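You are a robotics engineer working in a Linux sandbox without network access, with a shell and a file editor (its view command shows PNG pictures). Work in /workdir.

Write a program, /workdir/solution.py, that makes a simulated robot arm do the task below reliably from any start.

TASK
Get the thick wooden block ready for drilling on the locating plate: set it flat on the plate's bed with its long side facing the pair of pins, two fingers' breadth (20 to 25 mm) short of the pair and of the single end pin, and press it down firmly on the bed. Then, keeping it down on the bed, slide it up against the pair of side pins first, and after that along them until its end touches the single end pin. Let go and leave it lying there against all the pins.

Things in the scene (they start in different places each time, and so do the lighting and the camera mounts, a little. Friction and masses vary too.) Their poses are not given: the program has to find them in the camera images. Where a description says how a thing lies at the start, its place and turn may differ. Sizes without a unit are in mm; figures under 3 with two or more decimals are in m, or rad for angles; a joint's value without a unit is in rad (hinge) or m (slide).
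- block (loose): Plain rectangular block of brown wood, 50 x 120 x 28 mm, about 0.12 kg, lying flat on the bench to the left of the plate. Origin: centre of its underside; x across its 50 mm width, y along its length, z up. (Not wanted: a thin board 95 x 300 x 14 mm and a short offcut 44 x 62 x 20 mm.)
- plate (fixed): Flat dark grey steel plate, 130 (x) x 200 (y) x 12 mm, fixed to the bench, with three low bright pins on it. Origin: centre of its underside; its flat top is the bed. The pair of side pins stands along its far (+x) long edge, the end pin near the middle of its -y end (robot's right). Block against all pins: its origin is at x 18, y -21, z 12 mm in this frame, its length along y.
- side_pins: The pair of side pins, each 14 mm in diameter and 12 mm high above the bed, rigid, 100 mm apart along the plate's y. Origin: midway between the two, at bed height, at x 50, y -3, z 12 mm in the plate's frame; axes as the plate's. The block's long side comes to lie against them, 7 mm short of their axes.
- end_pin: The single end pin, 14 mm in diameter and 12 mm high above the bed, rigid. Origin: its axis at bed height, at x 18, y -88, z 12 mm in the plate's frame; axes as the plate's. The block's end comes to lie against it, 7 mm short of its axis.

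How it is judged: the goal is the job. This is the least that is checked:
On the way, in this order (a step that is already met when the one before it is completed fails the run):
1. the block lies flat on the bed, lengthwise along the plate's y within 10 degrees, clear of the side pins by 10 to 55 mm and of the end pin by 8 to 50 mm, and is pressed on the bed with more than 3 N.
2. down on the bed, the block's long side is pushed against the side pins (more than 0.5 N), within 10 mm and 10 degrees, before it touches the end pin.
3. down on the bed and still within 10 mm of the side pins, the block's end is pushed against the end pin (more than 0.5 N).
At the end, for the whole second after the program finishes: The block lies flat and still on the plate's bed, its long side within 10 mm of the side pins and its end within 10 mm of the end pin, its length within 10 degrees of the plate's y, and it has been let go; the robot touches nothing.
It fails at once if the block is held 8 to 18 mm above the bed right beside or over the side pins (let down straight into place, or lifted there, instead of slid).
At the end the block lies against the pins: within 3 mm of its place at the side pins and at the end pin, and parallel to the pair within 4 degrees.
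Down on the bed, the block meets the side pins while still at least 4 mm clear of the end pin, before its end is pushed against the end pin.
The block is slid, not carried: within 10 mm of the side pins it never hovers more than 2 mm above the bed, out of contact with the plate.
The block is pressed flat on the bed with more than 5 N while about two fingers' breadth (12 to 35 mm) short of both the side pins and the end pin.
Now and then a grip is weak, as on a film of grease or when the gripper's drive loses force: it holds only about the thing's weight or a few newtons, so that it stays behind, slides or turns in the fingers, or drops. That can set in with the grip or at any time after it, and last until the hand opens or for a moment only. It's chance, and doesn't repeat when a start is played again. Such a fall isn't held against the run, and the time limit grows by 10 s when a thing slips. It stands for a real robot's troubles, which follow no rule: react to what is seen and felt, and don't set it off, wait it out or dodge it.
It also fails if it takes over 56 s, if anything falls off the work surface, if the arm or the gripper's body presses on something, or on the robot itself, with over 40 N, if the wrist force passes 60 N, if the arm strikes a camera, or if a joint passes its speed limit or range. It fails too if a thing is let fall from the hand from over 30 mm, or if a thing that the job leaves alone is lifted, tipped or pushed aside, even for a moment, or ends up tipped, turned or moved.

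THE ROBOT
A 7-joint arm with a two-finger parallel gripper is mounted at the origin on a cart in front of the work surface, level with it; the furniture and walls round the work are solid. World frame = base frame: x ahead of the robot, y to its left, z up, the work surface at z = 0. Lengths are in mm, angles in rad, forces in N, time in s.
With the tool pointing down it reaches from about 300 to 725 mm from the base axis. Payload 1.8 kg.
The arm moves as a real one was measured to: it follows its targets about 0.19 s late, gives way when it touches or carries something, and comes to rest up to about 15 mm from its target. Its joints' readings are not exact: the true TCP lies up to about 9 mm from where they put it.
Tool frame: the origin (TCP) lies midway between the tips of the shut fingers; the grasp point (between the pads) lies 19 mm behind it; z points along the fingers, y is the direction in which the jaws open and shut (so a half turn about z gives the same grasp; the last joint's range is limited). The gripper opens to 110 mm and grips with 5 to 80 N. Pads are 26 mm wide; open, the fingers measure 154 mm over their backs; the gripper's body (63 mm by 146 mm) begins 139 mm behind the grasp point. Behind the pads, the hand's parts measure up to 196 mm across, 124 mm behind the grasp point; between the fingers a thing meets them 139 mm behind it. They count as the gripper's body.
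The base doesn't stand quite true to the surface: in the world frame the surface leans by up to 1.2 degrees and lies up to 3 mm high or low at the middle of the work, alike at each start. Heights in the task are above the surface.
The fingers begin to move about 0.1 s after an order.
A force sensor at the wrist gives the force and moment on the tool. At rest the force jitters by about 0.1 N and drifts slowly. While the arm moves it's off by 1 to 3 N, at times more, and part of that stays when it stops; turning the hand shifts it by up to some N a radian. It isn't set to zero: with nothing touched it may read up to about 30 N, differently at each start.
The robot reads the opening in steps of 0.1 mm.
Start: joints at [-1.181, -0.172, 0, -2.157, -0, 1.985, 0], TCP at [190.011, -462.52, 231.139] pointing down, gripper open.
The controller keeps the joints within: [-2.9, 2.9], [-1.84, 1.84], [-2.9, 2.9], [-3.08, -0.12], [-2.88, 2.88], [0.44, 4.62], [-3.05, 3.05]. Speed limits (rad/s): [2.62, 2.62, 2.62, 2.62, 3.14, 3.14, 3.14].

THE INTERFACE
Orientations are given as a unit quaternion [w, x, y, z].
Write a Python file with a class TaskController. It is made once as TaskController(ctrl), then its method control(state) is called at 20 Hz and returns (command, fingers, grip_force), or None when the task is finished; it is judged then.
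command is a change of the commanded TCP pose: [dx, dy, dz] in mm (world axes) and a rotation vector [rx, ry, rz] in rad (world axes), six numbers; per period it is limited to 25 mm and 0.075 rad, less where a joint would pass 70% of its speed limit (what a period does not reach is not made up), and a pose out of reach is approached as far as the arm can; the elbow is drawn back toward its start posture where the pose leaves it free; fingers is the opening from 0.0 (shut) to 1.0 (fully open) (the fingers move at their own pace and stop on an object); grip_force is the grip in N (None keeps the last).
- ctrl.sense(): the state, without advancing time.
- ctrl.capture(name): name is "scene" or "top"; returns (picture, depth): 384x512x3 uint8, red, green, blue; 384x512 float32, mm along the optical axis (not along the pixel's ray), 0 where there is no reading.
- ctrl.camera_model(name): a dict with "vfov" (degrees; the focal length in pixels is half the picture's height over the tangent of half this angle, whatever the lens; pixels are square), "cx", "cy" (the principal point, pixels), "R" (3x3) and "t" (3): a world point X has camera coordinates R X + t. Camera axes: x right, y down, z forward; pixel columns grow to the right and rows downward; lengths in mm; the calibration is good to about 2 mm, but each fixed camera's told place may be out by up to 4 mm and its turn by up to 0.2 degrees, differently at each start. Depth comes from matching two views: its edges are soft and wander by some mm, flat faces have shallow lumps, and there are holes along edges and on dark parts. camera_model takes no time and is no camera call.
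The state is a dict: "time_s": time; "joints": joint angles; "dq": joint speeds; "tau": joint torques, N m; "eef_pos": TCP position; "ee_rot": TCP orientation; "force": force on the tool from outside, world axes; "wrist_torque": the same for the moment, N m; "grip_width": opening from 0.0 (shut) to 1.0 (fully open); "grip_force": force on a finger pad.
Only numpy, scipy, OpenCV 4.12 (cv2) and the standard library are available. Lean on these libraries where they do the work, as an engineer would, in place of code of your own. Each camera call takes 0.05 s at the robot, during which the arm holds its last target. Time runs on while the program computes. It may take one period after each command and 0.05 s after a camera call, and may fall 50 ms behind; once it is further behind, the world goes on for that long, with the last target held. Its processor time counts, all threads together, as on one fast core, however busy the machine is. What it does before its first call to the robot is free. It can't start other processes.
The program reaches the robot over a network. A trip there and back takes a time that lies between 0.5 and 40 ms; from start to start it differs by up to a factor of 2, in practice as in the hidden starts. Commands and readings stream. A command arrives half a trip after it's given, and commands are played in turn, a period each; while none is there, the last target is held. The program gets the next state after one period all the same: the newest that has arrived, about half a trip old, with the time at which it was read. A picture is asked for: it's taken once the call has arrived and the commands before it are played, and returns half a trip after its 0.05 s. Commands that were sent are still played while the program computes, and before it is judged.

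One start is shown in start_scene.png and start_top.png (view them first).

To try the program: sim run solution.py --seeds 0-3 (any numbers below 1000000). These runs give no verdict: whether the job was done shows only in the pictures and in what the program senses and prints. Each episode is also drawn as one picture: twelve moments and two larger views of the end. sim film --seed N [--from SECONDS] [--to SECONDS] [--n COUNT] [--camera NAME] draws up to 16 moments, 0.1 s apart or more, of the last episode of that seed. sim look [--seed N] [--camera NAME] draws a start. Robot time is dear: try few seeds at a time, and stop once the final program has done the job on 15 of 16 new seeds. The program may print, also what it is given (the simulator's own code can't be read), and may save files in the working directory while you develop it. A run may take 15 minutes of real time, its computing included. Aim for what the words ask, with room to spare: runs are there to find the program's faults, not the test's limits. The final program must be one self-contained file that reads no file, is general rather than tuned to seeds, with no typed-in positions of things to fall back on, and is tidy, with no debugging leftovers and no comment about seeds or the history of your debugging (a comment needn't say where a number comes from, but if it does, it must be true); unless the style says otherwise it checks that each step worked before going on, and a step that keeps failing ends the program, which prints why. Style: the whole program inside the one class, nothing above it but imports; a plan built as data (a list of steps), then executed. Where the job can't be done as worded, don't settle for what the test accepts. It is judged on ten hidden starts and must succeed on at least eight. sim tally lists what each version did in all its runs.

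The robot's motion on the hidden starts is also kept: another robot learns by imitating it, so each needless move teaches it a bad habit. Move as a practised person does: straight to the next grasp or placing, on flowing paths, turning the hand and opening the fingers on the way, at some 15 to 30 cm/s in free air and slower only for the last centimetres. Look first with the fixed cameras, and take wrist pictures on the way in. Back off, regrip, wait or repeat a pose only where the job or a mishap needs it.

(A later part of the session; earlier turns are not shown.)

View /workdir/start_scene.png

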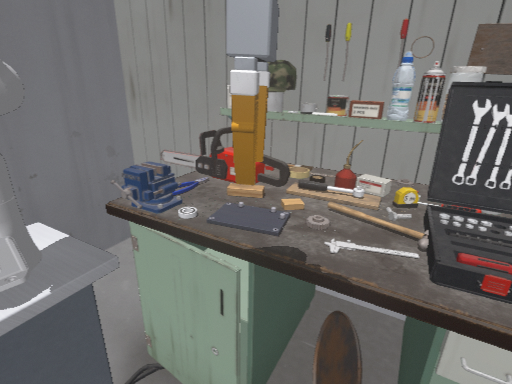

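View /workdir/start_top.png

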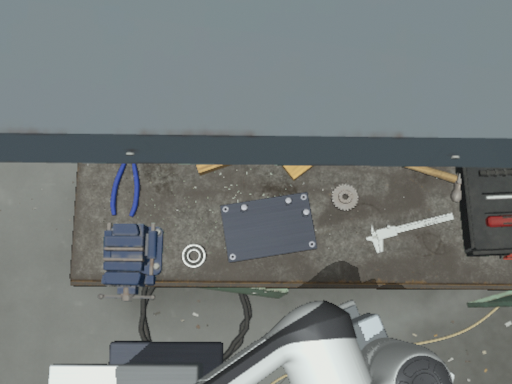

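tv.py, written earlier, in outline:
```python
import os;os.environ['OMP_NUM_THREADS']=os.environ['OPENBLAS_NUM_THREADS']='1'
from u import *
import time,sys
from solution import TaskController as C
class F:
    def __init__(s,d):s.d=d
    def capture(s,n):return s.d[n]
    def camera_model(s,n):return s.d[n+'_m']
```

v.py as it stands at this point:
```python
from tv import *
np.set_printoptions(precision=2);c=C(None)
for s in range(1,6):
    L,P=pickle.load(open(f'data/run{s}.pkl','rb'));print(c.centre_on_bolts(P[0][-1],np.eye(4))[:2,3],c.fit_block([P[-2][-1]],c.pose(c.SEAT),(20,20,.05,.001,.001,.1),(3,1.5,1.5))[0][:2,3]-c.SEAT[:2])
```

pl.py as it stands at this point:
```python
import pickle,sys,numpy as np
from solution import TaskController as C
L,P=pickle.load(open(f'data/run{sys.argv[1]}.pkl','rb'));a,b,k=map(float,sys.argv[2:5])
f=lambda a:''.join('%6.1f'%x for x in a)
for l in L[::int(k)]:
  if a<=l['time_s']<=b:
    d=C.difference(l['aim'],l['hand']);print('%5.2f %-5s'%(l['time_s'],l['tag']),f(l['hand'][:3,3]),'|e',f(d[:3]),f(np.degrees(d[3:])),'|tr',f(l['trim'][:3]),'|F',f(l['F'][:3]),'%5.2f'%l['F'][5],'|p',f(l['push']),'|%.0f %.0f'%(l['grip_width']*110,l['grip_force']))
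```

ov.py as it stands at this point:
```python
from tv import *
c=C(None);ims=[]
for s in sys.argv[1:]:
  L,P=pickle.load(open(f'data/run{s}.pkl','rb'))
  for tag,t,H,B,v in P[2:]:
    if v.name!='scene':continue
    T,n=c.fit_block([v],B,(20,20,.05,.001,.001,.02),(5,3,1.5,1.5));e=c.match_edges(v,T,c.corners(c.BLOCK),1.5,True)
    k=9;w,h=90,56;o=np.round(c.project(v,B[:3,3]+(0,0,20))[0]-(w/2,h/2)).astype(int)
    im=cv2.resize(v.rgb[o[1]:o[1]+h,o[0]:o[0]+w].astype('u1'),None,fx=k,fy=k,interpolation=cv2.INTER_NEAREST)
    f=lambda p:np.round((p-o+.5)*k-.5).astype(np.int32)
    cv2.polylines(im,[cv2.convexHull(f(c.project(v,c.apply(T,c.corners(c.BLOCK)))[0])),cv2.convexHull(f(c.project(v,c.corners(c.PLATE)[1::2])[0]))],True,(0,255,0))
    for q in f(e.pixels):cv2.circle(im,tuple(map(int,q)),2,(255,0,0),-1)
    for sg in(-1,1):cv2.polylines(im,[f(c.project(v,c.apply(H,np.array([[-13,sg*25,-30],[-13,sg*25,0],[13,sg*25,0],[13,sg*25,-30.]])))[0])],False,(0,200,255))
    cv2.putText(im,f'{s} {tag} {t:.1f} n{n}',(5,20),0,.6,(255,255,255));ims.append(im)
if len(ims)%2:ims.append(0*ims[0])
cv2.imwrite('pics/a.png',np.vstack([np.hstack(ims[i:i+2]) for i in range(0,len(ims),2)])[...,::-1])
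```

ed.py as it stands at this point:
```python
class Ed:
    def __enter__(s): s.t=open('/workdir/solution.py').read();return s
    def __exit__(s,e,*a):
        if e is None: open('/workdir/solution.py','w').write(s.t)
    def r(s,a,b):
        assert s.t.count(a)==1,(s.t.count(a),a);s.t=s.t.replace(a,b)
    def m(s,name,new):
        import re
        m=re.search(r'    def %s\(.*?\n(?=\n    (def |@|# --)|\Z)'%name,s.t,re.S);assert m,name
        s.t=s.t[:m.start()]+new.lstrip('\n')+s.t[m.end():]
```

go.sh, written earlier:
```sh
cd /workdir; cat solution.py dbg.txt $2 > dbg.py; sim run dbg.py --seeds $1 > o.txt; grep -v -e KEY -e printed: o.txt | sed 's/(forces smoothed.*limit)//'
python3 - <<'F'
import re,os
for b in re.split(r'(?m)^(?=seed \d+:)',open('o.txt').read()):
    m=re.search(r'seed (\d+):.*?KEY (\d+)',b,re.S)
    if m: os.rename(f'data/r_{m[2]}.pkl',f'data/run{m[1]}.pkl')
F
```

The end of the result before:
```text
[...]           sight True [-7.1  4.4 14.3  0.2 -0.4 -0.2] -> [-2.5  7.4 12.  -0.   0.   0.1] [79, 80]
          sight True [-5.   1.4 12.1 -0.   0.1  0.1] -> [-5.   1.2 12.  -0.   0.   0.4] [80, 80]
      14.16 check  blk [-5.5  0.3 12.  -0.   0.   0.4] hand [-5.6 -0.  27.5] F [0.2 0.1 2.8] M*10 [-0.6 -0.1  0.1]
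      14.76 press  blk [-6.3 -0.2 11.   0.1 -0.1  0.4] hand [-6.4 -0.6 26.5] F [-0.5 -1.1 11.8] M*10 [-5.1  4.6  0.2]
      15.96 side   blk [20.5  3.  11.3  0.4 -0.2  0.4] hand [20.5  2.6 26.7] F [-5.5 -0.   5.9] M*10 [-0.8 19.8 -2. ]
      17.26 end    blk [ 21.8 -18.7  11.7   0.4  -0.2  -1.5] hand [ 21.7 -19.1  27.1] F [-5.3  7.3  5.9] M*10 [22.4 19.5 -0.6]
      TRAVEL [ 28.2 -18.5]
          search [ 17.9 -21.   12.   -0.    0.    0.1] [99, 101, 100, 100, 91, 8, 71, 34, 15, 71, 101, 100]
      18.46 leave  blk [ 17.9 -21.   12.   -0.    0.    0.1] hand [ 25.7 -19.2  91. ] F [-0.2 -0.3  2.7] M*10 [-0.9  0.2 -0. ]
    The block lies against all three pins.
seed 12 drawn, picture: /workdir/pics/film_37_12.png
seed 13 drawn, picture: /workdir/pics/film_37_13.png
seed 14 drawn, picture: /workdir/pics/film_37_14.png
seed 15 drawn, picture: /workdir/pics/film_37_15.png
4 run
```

```bash
cd /workdir; cat > v.py <<'E'
from tv import *
c=C(None)
for s in [0]+list(range(6,16)):
    L,P=pickle.load(open(f'data/run{s}.pkl','rb'));o=[]
    for tag,t,H,B,v in P:
        if v.name=='scene' and tag in('set','press','check'):
            T,n=c.fit_block([v],B,(20,20,.05,.1,.001,.001),(5,3,1.5,1.5));o.append('%s %.1f(%.1f) %d'%(tag,np.degrees(T[2,1]),np.degrees(B[2,1]),n))
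    print(s,o)
E
python3 v.py; python3 pl.py 12 10.4 13 2; python3 ov.py 12
```

View /workdir/pics/a.png

```text
0 ['set 0.8(0.1) 85', 'press -0.3(-0.1) 82']
6 ['set 1.4(0.1) 87', 'press -0.0(0.1) 86']
7 ['set 0.6(0.2) 81', 'press -0.1(0.0) 72', 'press -0.2(0.0) 75', 'press -0.2(0.4) 69', 'press -0.2(0.2) 78', 'press -0.1(0.1) 77']
8 ['set 0.8(0.2) 87', 'press 0.1(-0.1) 86']
9 ['set 1.3(0.6) 84', 'press -0.8(-0.3) 85', 'press -0.5(-0.3) 85']
10 ['set 0.4(0.1) 65', 'press -0.4(-0.0) 70', 'press -0.3(-0.1) 71']
11 ['set 0.3(0.1) 81', 'press -0.3(0.2) 76']
12 ['set -0.2(0.0) 59', 'check 0.6(0.0) 65', 'check 0.4(0.1) 64']
13 ['set 0.4(0.2) 62', 'check 0.2(0.0) 70']
14 ['set -0.4(0.1) 82', 'check -0.7(-0.0) 83']
15 ['set 0.8(-0.2) 79', 'check -0.5(0.2) 80', 'check -0.5(-0.0) 80']
10.41 set     -5.6   4.3  38.8 |e    1.1   2.2   0.8    0.1  -0.3  -0.0 |tr    0.7   1.1   1.2 |F   -0.2   0.4  -1.3  0.11 |p    0.0   0.0   1.2 |49 39
10.51 set     -5.3   6.5  36.9 |e    0.8  -0.0   0.4   -0.0  -0.4   0.1 |tr    0.9   1.2   1.2 |F   -0.4   0.4  -1.5  0.11 |p    0.0   0.0   1.2 |49 39
10.68 set     -3.8   7.1  37.2 |e   -0.4  -1.1  -2.0    0.0  -0.3  -0.3 |tr    0.8   1.1   1.2 |F    0.2  -0.0   0.3  0.00 |p    0.0   0.0   1.2 |49 39
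10.78 set     -3.5   6.5  37.2 |e   -0.7  -0.5  -4.3    0.1  -0.2  -0.3 |tr    0.6   1.0   1.2 |F    0.1  -0.0   0.4 -0.01 |p    0.0   0.0   1.2 |49 39
10.88 set     -3.6   5.7  36.7 |e   -0.6   0.4  -5.9    0.1  -0.1  -0.2 |tr    0.4   1.1   1.2 |F   -0.1  -0.4   0.4 -0.00 |p    0.0   0.0   1.2 |49 39
10.97 set     -3.7   5.1  35.2 |e   -0.4   0.9  -6.6    0.0  -0.1  -0.1 |tr    0.3   1.3   1.2 |F    0.2  -0.1   0.9 -0.01 |p    0.0   0.0   1.2 |49 39
11.07 set     -3.6   5.2  33.0 |e   -0.6   0.9  -6.6    0.0  -0.1  -0.1 |tr    0.2   1.4   1.2 |F    0.3   0.3   0.3  0.00 |p    0.0   0.0   1.2 |49 39
11.18 set     -3.3   5.6  30.5 |e   -0.9   0.5  -6.3   -0.0  -0.1  -0.1 |tr    0.1   1.6   1.2 |F    0.0  -0.3   0.0 -0.01 |p    0.0   0.0   1.2 |49 39
11.28 set     -3.2   6.2  27.8 |e   -1.0  -0.1  -5.8   -0.0  -0.1  -0.1 |tr   -0.1   1.6   1.2 |F   -0.3  -0.1   0.2  0.00 |p    0.0   0.0   1.2 |49 39
11.38 check   -3.1   6.2  25.9 |e   -1.1  -0.2   0.0   -0.0  -0.0  -0.1 |tr   -0.2   1.5   1.2 |F   -1.2   0.6   5.7  0.03 |p    0.0   0.0  -2.3 |49 39
11.54 check   -2.9   6.1  25.9 |e   -3.9  -1.5   0.0   -0.0   0.0  -0.1 |tr   -0.2   1.5   1.2 |F   -0.3   0.0   4.0  0.02 |p   -2.0  -0.7  -1.8 |49 39
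11.64 check   -3.2   6.0  25.8 |e   -3.7  -1.3   0.1   -0.0   0.0  -0.1 |tr   -0.2   1.5   1.2 |F    1.1   1.0   5.1  0.00 |p   -2.2  -0.8  -1.2 |49 39
11.74 check   -4.4   4.7  25.8 |e   -2.4  -0.0   0.1   -0.0  -0.0   0.1 |tr   -0.2   1.5   1.2 |F    0.5   1.0   4.9  0.00 |p   -2.3  -0.0  -0.4 |49 39
11.84 check   -6.1   3.3  25.9 |e   -0.7   1.4   0.0   -0.0  -0.0   0.3 |tr   -0.2   1.5   1.2 |F    0.3   0.1   3.9 -0.01 |p   -1.1   2.0   0.1 |49 39
11.94 check   -7.1   3.0  25.9 |e    0.2   1.7  -0.0   -0.1  -0.0   0.4 |tr   -0.2   1.5   1.2 |F    0.4  -0.7   3.8 -0.03 |p    0.3   2.3   0.4 |49 39
12.04 press   -5.8   5.7  26.0 |e   -1.0  -1.0  -0.1   -0.2   0.0   0.2 |tr   -0.2   1.5   1.2 |F   -0.3  -0.6   2.5 -0.01 |p    0.0   0.0  -1.1 |49 39
12.21 press   -4.6   7.7  26.0 |e   -2.2  -3.0  -0.1   -0.2   0.0  -0.0 |tr   -0.2   1.5   1.2 |F   -0.2  -0.5   2.3 -0.01 |p    0.0   0.0  -4.1 |49 39
12.31 press   -4.5   7.9  26.0 |e   -2.3  -3.2  -0.1   -0.2   0.0  -0.1 |tr   -0.2   1.5   1.2 |F    0.4   0.2   2.2 -0.01 |p    0.0   0.0  -7.1 |49 39
12.41 press   -4.7   7.8  25.8 |e   -2.1  -3.2   0.1   -0.3   0.0  -0.1 |tr   -0.2   1.5   1.2 |F    0.4   0.0   5.0 -0.03 |p    0.0   0.0 -10.0 |49 39
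12.51 press   -4.8   7.9  25.6 |e   -2.0  -3.2   0.3   -0.3   0.0  -0.1 |tr   -0.2   1.5   1.2 |F    0.3   0.4   8.2 -0.02 |p    0.0   0.0 -11.7 |49 39
12.61 press   -4.9   7.9  25.5 |e   -2.0  -3.3   0.4   -0.3   0.0  -0.0 |tr   -0.2   1.5   1.2 |F    0.1   0.4  10.9 -0.01 |p    0.0   0.0 -12.4 |49 39
12.71 press   -4.9   8.0  25.4 |e   -1.9  -3.3   0.5   -0.3   0.0  -0.0 |tr   -0.2   1.5   1.2 |F    0.0   0.5  11.6  0.02 |p    0.0   0.0 -12.8 |49 39
12.81 side    -4.9   8.0  25.4 |e   -0.2  -3.3   0.5   -0.3   0.0  -0.0 |tr   -0.2   1.2   1.2 |F   -0.1   0.6  12.1  0.04 |p    1.5   0.0 -11.6 |49 39
12.91 side    -4.9   8.0  25.4 |e    3.3  -3.3   0.5   -0.3   0.0  -0.0 |tr   -0.2   0.5   1.2 |F   -0.2   0.4  12.0  0.07 |p    1.5   0.0  -9.2 |49 39
```

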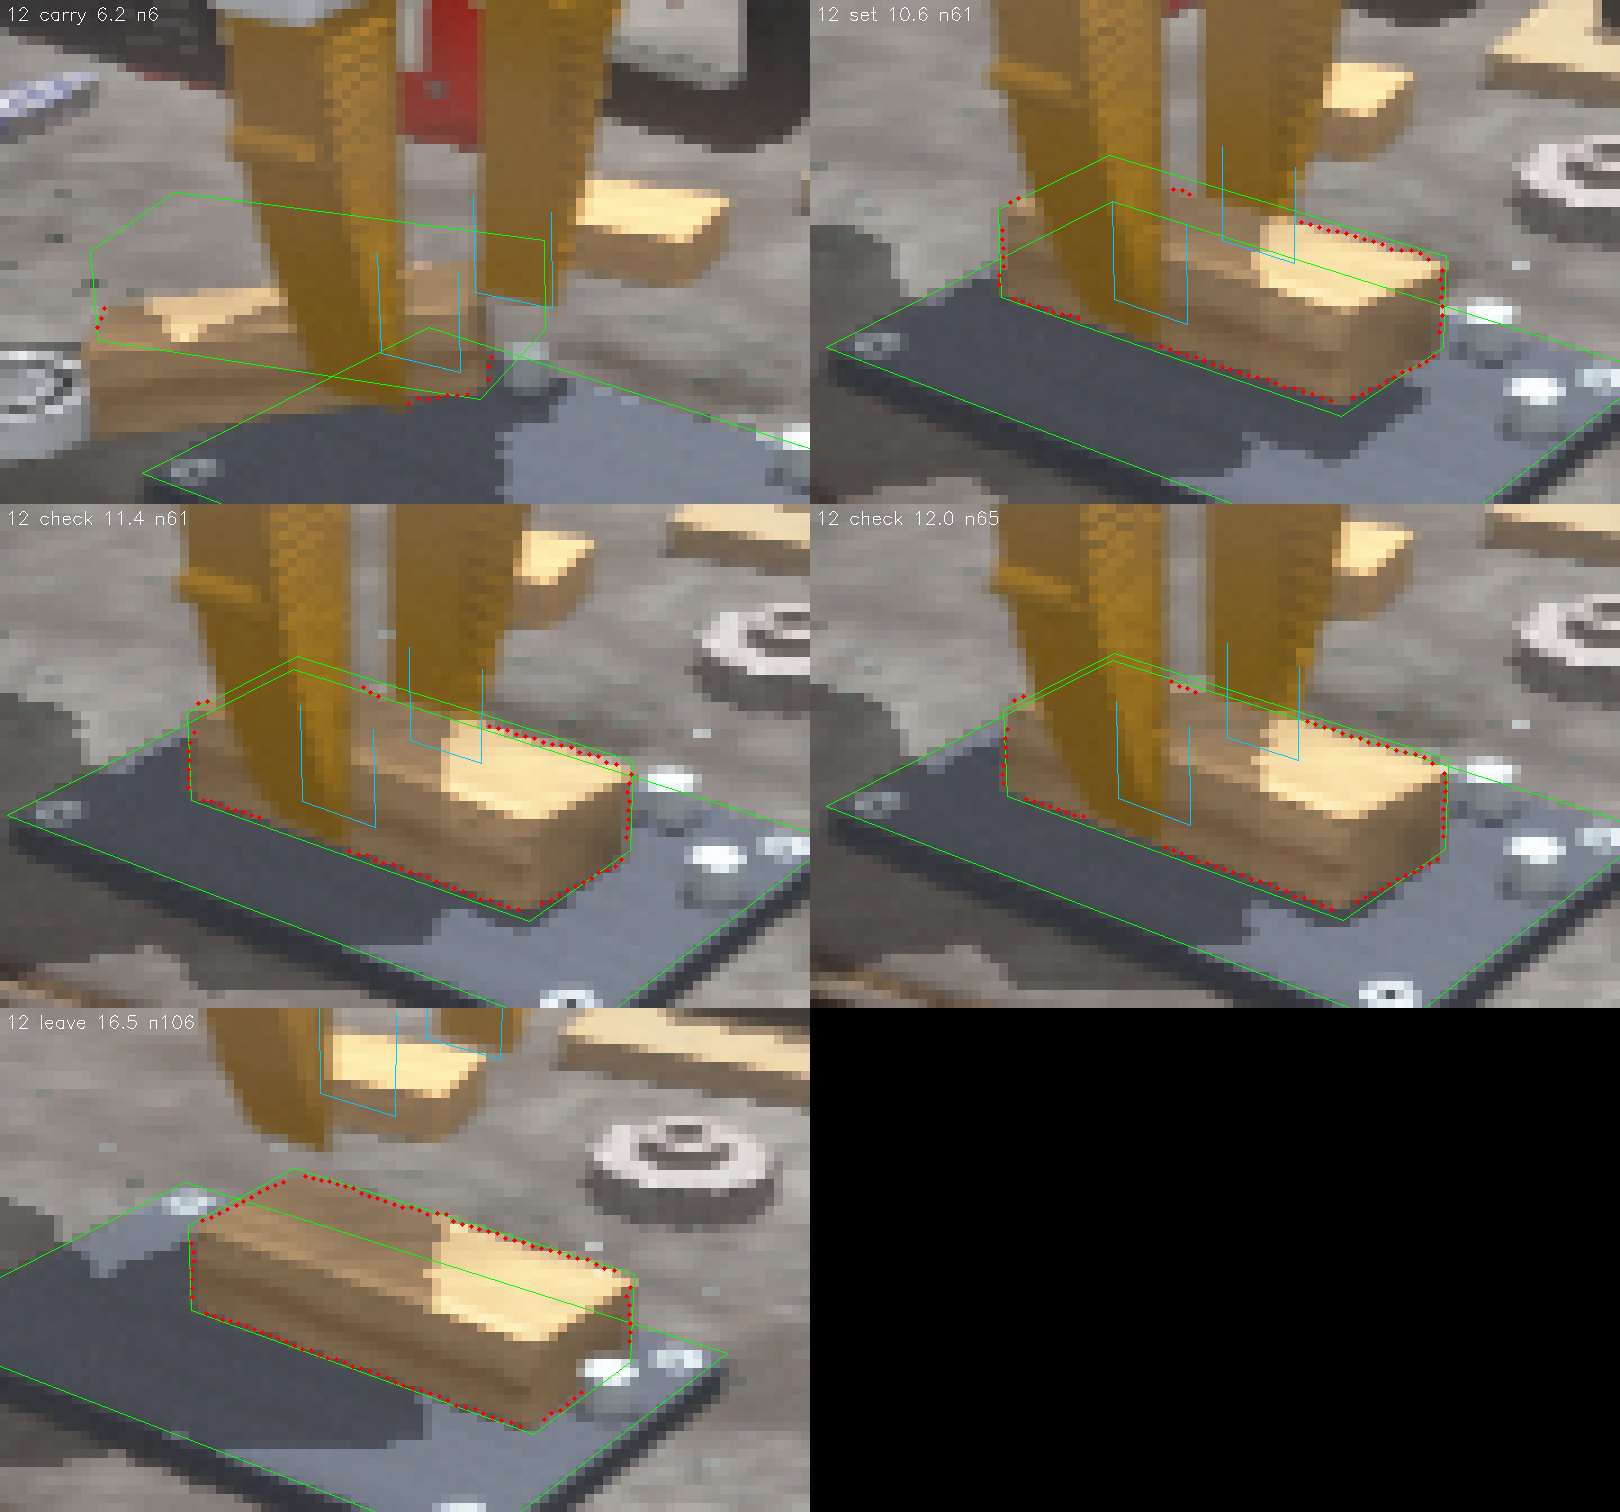

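```bash
cd /workdir; python3 - <<'E'
from ed import Ed
with Ed() as e:
    e.m('check_gaps','''
    def check_gaps(self):
        """See that the block lies flat, two fingers short of the pins; nudge it there if it does not."""
        if self.picked_tilted:
            raise self.Mishap("the block was picked up tilted and needs a fresh grip to lie flat")
        yield from self.bear_down(3.0, 1)
        for _ in range(4):
            self.sight_held_block(on_bed=True)
            if max(abs(self.block[:2, 3] - self.STAGE[:2])) < 1.9:
                return
            yield from self.nudge(self.hand_for(self.STAGE))
        raise self.Mishap("the block does not come to lie two fingers short of the pins")
''')
    e.r('''    def square_up(self):''','''    def nudge(self, goal):
        """Ease the hand to a nearby goal with the block resting lightly on the bed."""
        way = (goal - self.hand)[:2, 3]
        way /= np.linalg.norm(way)
        self.push[:2] = way
        for _ in range(50):
            before = self.hand
            self.steer(goal, 1.2)
            yield from self.tick_on_bed({2: -3.0}, track=(5,))
            advance = way @ (self.hand - before)[:2, 3]
            if way @ (goal - self.hand)[:2, 3] < 0.4 + 1.5 * advance:
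                break
            if advance < 0.15:
                self.push[:2] += 0.15 * way
        self.aim[:2, 3] = self.hand[:2, 3]
        self.push[:2] = self.rubbing[:] = 0.0
        yield from self.bear_down(3.0, 3)

    def square_up(self):''')
    e.r("        self.lifted = False\n","        self.lifted = self.picked_tilted = False\n")
    e.r("        goal = self.choose_grasp()\n","        self.picked_tilted = self.block[2, 2] < np.cos(0.06)\n        goal = self.choose_grasp()\n")
    e.r("abs(self.yaw(self.block)) < 0.2 and self.block[2, 2] > 0.998","abs(self.yaw(self.block)) < 0.1 and self.block[2, 2] > np.cos(0.06)")
E
bash go.sh 12 drop.txt | grep -v -e survey -e drawn; bash go.sh 16-21 | grep -v -e survey -e drawn -e ' carry  blk' -e 'check  blk' -e ' set    blk'
```

```text
seed 12: ran (20.76 s, 0.9 s of it while the program computed)
  peaks : {'wrist_N': 12.49, 'joint_speed': 0.2}
       3.88 grasp  blk [ 92.7 254.2   0.   -0.   -0.4  79.8] hand [ 87.8 255.1  11.5] F [0.3 0.5 2.6] M*10 [3.1 1.3 0.1]
    5.7 s, carry: the block has left the fingers
          search [  5.7 103.1  11.3  -6.6  -5.4  38. ] [59, 80, 80, 83, 53, 83]
       8.78 grasp  blk [  4.7 103.9  11.3  -6.4   0.1  38.1] hand [  0.9 108.7  21.4] F [-1.3  0.4  0.8] M*10 [ 0.5  1.3 -0.2]
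      10.38 carry  blk [-5.8 -0.8 27.2 -0.2 -0.3  0. ] hand [-5.7  4.2 38.9] F [-0.   0.3 -1.1] M*10 [-1.1 -2.1  1.1]
          sight False [-5.1  2.  25.3  0.  -0.4 -0.1] -> [-4.9  2.8 25.4  0.  -0.4  0.4] [61, 60]
      11.35 set    blk [-3.3  1.6 14.4  0.   0.   0.2] hand [-3.1  5.9 26.1] F [-0.8  0.1  3.9] M*10 [2.1 1.8 0.3]
    11.3 s, check gaps: the block was picked up tilted and needs a fresh grip to lie flat
          search [-5.4  0.7 12.  -0.  -0.   0.3] [76, 76, 76, 76, 44, 23, 52, 24, 29, 21, 77, 77]
      12.95 grasp  blk [-4.7  2.1 12.   0.3  0.1 -0.1] hand [-4.7  7.1 23.8] F [-0.7  0.1  1. ] M*10 [0.2 5.3 0.5]
      12.95 carry  blk [-4.7  2.1 12.   0.3  0.1 -0.1] hand [-4.7  7.1 23.8] F [-0.7  0.1  1. ] M*10 [0.2 5.3 0.5]
      12.95 set    blk [-4.7  2.1 12.   0.3  0.1 -0.1] hand [-4.7  7.1 23.8] F [-0.7  0.1  1. ] M*10 [0.2 5.3 0.5]
          sight True [-4.7  2.2 11.9  0.3  0.1 -0.1] -> [-6.6  0.6 12.  -0.  -0.   0. ] [74, 74]
          sight True [-4.3  3.8 12.   0.1  0.1  0.3] -> [-4.2  3.8 12.  -0.  -0.   0.4] [76, 77]
          sight True [-5.5  1.8 12.   0.1  0.   0.1] -> [-5.6  1.7 12.   0.  -0.   0.2] [73, 74]
      14.59 check  blk [-5.6  1.7 12.  -0.   0.   0.2] hand [-3.8  8.3 23.8] F [ 0.1 -0.9  2.9] M*10 [-3.1  1.5  0. ]
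      15.24 press  blk [-5.9  1.9 11.6  0.  -0.   0.2] hand [-4.1  8.5 23.4] F [ 1.  -1.6 11.9] M*10 [-4.3 -0.1  0.5]
      16.49 side   blk [18.6  3.4 11.9  0.3  0.1 -0.4] hand [20.4  9.9 23.7] F [-6.2  0.7  6.2] M*10 [ 1.5 23.5  1.6]
      17.84 end    blk [ 19.3 -21.   12.1   0.2   0.2  -0.5] hand [ 21.1 -14.5  23.9] F [-5.1  7.2  5.4] M*10 [24.4 19.  -0.2]
      TRAVEL [ 25.2 -23. ]
          search [ 18.5 -21.   12.   -0.    0.   -0.5] [106, 106, 105, 106, 49, 20, 54, 30, 29, 27, 107, 106]
      19.04 leave  blk [ 18.5 -21.   12.   -0.    0.   -0.5] hand [ 25.  -15.3  87.6] F [0.1 0.1 0.9] M*10 [-0.2  0.4 -0. ]
    The block lies against all three pins.
1 run
seed 16: ran (12.69 s, 0.71 s of it while the program computed)
  peaks : {'wrist_N': 10.15, 'joint_speed': 0.43}
       3.68 grasp  blk [ 25.1 198.6   0.   -0.1  -0.  -42.7] hand [ 28.5 202.3  11.1] F [-2.8  1.   4.8] M*10 [ 4.2  5.7 -0.1]
          sight False [-7.3  1.2 26.5  0.1 -0.5  0.3] -> [-12.    5.5  26.6   0.   -0.4  -0.1] [85, 82]
          sight True [-5.2  1.5 12.6 -0.2 -0.1 -0.1] -> [-3.5  2.4 12.  -0.   0.   0. ] [83, 83]
       7.57 press  blk [-3.4  2.7 11.7  0.1  0.1 -0.2] hand [ 0.1  2.4 24.4] F [-0.5 -0.1 12. ] M*10 [-0.3  5.2  0.6]
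       8.52 side   blk [18.2  2.6 11.9  0.3 -0.2  0.2] hand [21.8  2.3 24.5] F [-5.   0.7  6.3] M*10 [ 1.5 19.3 -2. ]
       9.77 end    blk [ 19.1 -21.1  12.2   0.5   0.1  -1.2] hand [ 22.6 -21.5  24.9] F [-5.   6.7  5.6] M*10 [21.1 19.  -0.6]
      TRAVEL [ 22.5 -23.9]
          search [ 18.1 -20.7  12.   -0.    0.   -1.6] [103, 103, 102, 104, 66, 17, 26, 20, 26, 47, 103, 103]
      10.97 leave  blk [ 18.1 -20.7  12.   -0.    0.   -1.6] hand [ 27.4 -23.1  88.8] F [-0.3  0.1  3.9] M*10 [-0.1  0.3  0. ]
    The block lies against all three pins.
seed 17: ran (13.77 s, 0.79 s of it while the program computed)
  peaks : {'wrist_N': 10.47, 'joint_speed': 0.44}
       4.18 grasp  blk [111.  261.8   0.   -0.2   0.5 -72.3] hand [115.7 263.4  12.4] F [-0.2 -0.2  1.7] M*10 [0.1 1.4 0.1]
          sight False [-7.3  1.8 27.1  0.  -0.3  0.4] -> [-9.7 12.9 27.1 -0.  -0.3 -0.5] [80, 82]
          sight True [-4.2  1.1 12.1 -0.2 -0.   0. ] -> [-3.5  0.8 12.  -0.   0.   0.3] [79, 80]
       8.56 press  blk [-3.7  1.  11.4  0.  -0.   0.2] hand [-1.7 -5.  25. ] F [ 0.4  0.1 11.9] M*10 [-0.3  1.6  0.3]
       9.61 side   blk [18.9  1.8 11.7  0.2 -0.1  0.3] hand [21.  -4.2 25.2] F [-5.1  0.8  6.3] M*10 [ 0.9 19.8 -2. ]
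      10.81 end    blk [ 20.  -20.8  12.    0.4   0.2  -1.3] hand [ 21.9 -26.9  25.5] F [-4.8  6.7  5.8] M*10 [20.1 19.6 -0.4]
      TRAVEL [ 23.5 -21.9]
          search [ 18.8 -20.8  12.    0.   -0.   -1. ] [102, 102, 102, 102, 17, 12, 16, 18, 19, 25, 100, 102]
      12.01 leave  blk [ 18.8 -20.8  12.    0.   -0.   -1. ] hand [ 25.9 -28.2  89. ] F [-0.  -0.1  2.6] M*10 [0.1 0.3 0. ]
    The block lies against all three pins.
seed 18: ran (22.22 s, 0.7 s of it while the program computed)
  peaks : {'wrist_N': 12.29, 'joint_speed': 0.49}
       3.62 grasp  blk [-26.5 213.    0.   -0.1   0.1 -86.3] hand [-21.5 213.3  11.6] F [-0.2  0.4  2.2] M*10 [ 1.3  0.7 -0.1]
          sight False [-5.5  4.9 26.9  0.5 -0.1  0.3] -> [-9.4 12.8 27.1  0.5 -0.  -0.4] [75, 77]
          sight True [-4.1  1.6 12.5 -0.3 -0.   0.1] -> [-2.5  2.1 12.  -0.  -0.   0.4] [76, 76]
          sight True [-3.8 -0.6 12.  -0.3 -0.2  0.3] -> [-3.9 -0.5 12.  -0.   0.   0.6] [80, 80]
          sight True [-3.2 -0.7 11.9 -0.5 -0.2  0.2] -> [-3.3 -0.8 12.  -0.  -0.   0.3] [78, 79]
          sight True [-0.8  1.6 12.  -0.4 -0.1  0. ] -> [-0.8  1.7 12.  -0.  -0.   0.2] [80, 80]
    13.4 s, check gaps: the block does not come to lie two fingers short of the pins
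          search [-4.1 -3.2 12.   0.  -0.   0.6] [96, 50, 44, 36, 86, 42, 20, 82, 47, 42, 95, 94]
      15.34 grasp  blk [-3.3 -3.9 12.  -0.1 -0.1  0.6] hand [-3.3  1.2 24.3] F [-0.9  0.1  1.3] M*10 [-1.6  3.5  0.2]
          sight True [-3.4 -3.8 11.9 -0.1 -0.1  0.6] -> [-6.8 -3.1 12.   0.  -0.   0.5] [75, 74]
          sight True [-4.3  1.5 11.9  0.  -0.   0.1] -> [-4.3  1.4 12.  -0.  -0.   0.1] [76, 76]
      17.07 press  blk [-4.4  1.4 11.8  0.  -0.   0.1] hand [-1.1  5.9 24. ] F [-0.8  1.4 12. ] M*10 [5.1 4.2 0.1]
      18.27 side   blk [18.5 -0.7 12.1  0.   0.1 -0.1] hand [21.8  3.7 24.2] F [-5.6  0.2  6.1] M*10 [ 0.4 20.8  1.8]
      19.48 end    blk [ 18.9 -21.9  12.3  -0.1   0.1  -0.6] hand [ 22.3 -17.5  24.5] F [-5.1  7.   5.9] M*10 [23.  20.6 -0.6]
      TRAVEL [ 23.4 -23.3]
          search [ 18.4 -21.3  12.    0.    0.   -0.2] [128, 128, 128, 128, 128, 128]
      20.68 leave  blk [ 18.4 -21.3  12.    0.    0.   -0.2] hand [ 25.  -18.6  88.7] F [-0.6  0.5  0.9] M*10 [0.3 0.2 0. ]
    The block lies against all three pins.
seed 19: ran (16.92 s, 1.12 s of it while the program computed)
  peaks : {'wrist_N': 12.31, 'joint_speed': 0.25}
       3.92 grasp  blk [ 57.4 215.9   0.   -0.3  -0.2  13.5] hand [ 56.3 220.8  11.7] F [-2.2  0.1  2.9] M*10 [ 0.5  2.7 -0.1]
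          sight False [-5.9  1.6 26.9  0.1 -0.2  0.1] -> [-8.7  4.1 27.   0.1 -0.2 -0.3] [74, 73]
          sight True [-5.   2.5 10.8 -0.1 -0.   0. ] -> [-5.8  1.7 12.  -0.  -0.   0.2] [74, 75]
    7.8 s, press: the fingers slide down the block
          search [-4.9  1.5 12.  -0.  -0.   0.2] [69, 68, 68, 71, 71, 25, 58, 19, 20, 20, 69, 68]
       9.48 grasp  blk [-4.4  1.1 12.  -0.  -0.   0.3] hand [-4.4  6.1 24.7] F [-1.2  0.4  0.7] M*10 [-0.6  3.9 -0. ]
          sight True [-4.6  1.2 11.9 -0.  -0.   0.3] -> [-8.2  1.1 12.  -0.  -0.   0.6] [78, 75]
          sight True [-4.4  3.  12.   0.   0.2 -0.1] -> [-4.7  2.8 12.  -0.  -0.  -0.1] [74, 74]
      11.37 press  blk [-5.1  3.1 11.6  0.  -0.  -0.1] hand [-1.3  8.3 24.1] F [ 1.4 -0.5 11.9] M*10 [-1.2 -2.7  0. ]
      12.57 side   blk [18.8  3.  11.9  0.3  0.1 -0.2] hand [22.6  8.2 24.5] F [-5.4  0.   6. ] M*10 [-0.5 20.3  1.5]
      13.92 end    blk [ 19.4 -21.6  12.1   0.2   0.2  -0.9] hand [ 23.2 -16.5  24.7] F [-5.   7.2  5.9] M*10 [22.7 19.5 -0.9]
      TRAVEL [ 24.5 -24.8]
          search [ 18.4 -21.1  12.   -0.   -0.   -0.8] [105, 105, 105, 105, 77, 18, 53, 16, 20, 17, 106, 106]
      15.12 leave  blk [ 18.4 -21.1  12.   -0.   -0.   -0.8] hand [ 26.1 -17.6  89. ] F [0.6 0.4 0.9] M*10 [-0.1  0.5 -0.1]
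    The block lies against all three pins.
seed 20: ran (12.78 s, 0.73 s of it while the program computed)
  peaks : {'wrist_N': 10.74, 'joint_speed': 0.2}
       3.77 grasp  blk [ 27.2 192.6  -0.    0.   -0.1  16.3] hand [ 25.8 197.4  11.2] F [-1.7  1.   3.4] M*10 [ 1.8  4.1 -0.2]
          sight False [-6.3  2.  26.3  0.2 -0.3  0.2] -> [-9.2  1.9 26.4  0.2 -0.3 -0.1] [91, 90]
          sight True [-4.2  2.2 11.4 -0.   0.   0.2] -> [-5.1  1.4 12.  -0.  -0.   0.3] [87, 87]
       7.65 press  blk [-5.2  1.5 11.7  0.  -0.   0.3] hand [-1.   7.  23.3] F [-1.1  1.8 12.1] M*10 [ 5.7  6.7 -0.1]
       8.70 side   blk [18.5  1.  11.8  0.2 -0.1 -0.2] hand [22.8  6.5 23.4] F [-5.4  0.1  6.3] M*10 [-0.6 20.2  0.7]
       9.95 end    blk [ 18.7 -22.3  12.    0.1  -0.   -0.9] hand [ 23.1 -16.8  23.6] F [-4.6  6.7  6. ] M*10 [22.3 18.3 -0.5]
      TRAVEL [ 24.  -23.9]
          search [ 18.1 -21.6  12.    0.   -0.   -0.9] [109, 109, 108, 109, 17, 14, 14, 109, 109]
      11.15 leave  blk [ 18.1 -21.6  12.    0.   -0.   -0.9] hand [ 27.6 -18.2  87.3] F [0.2 0.3 2.6] M*10 [ 0.1  0.1 -0.1]
    The block lies against all three pins.
seed 21: ran (18.53 s, 0.92 s of it while the program computed)
  peaks : {'wrist_N': 12.46, 'joint_speed': 0.2}
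       4.01 grasp  blk [ 76.8 291.8  -0.    0.1  -0.2  87.9] hand [ 71.9 292.   11.8] F [-0.  -0.7  3.1] M*10 [-3.   0.8  0.5]
          sight False [-6.2  3.3 26.9  0.  -0.2  0.1] -> [-7.3  9.8 20.5  5.1 -0.2 -0.2] [49, 83]
    7.5 s, check gaps: the grip has gone weak
          search [-3.7  4.1 12.  -0.   0.   0.1] [91, 90, 90, 91, 23, 24, 22, 91, 91]
       9.09 grasp  blk [-3.   3.4 12.  -0.1 -0.   0.1] hand [-3.   8.5 22.9] F [0.5 0.8 0.4] M*10 [ 1.4 -2.6 -0.3]
          sight True [-2.8  4.  11.9 -0.1 -0.   0.1] -> [-5.8  5.  12.  -0.   0.   0.1] [82, 81]
    9.6 s, check gaps: the grip has gone weak
          search [-5.3  3.8 12.  -0.   0.  -0.2] [80, 80, 80, 80, 12, 12, 12, 24, 27, 26, 80, 79]
      11.22 grasp  blk [-4.7  4.  12.   0.1  0.1 -0.3] hand [-4.7  8.9 24.1] F [ 0.5  0.8 -0.2] M*10 [ 3.1 -2.1 -0.3]
          sight True [-5.   4.1 11.9  0.1  0.1 -0.3] -> [-8.3  3.7 12.  -0.   0.  -0.1] [81, 82]
          sight True [-4.4  2.8 12.  -0.   0.2 -0. ] -> [-4.2  3.  12.  -0.   0.  -0. ] [83, 83]
      13.25 press  blk [-4.5  3.3 11.5  0.1 -0.  -0.1] hand [-1.5  8.5 23.5] F [ 0.6 -1.3 12. ] M*10 [-3.8 -1.2  0.1]
      14.40 side   blk [19.   4.4 11.9  0.4  0.  -0.2] hand [22.   9.5 23.8] F [-5.6  0.4  6.1] M*10 [ 1.1 19.6  0.3]
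      15.80 end    blk [ 19.6 -21.4  12.2   0.3   0.2  -1.1] hand [ 22.6 -16.3  24.1] F [-5.2  7.5  5.8] M*10 [25.  19.3 -0.5]
      TRAVEL [ 24.2 -24.9]
          search [ 18.5 -21.2  12.   -0.    0.   -0.7] [101, 101, 102, 102, 102, 103]
      17.00 leave  blk [ 18.5 -21.2  12.   -0.    0.   -0.7] hand [ 25.5 -17.1  87.9] F [0.3 0.4 1. ] M*10 [-0.3  0.5 -0.1]
    The block lies against all three pins.
6 run
```

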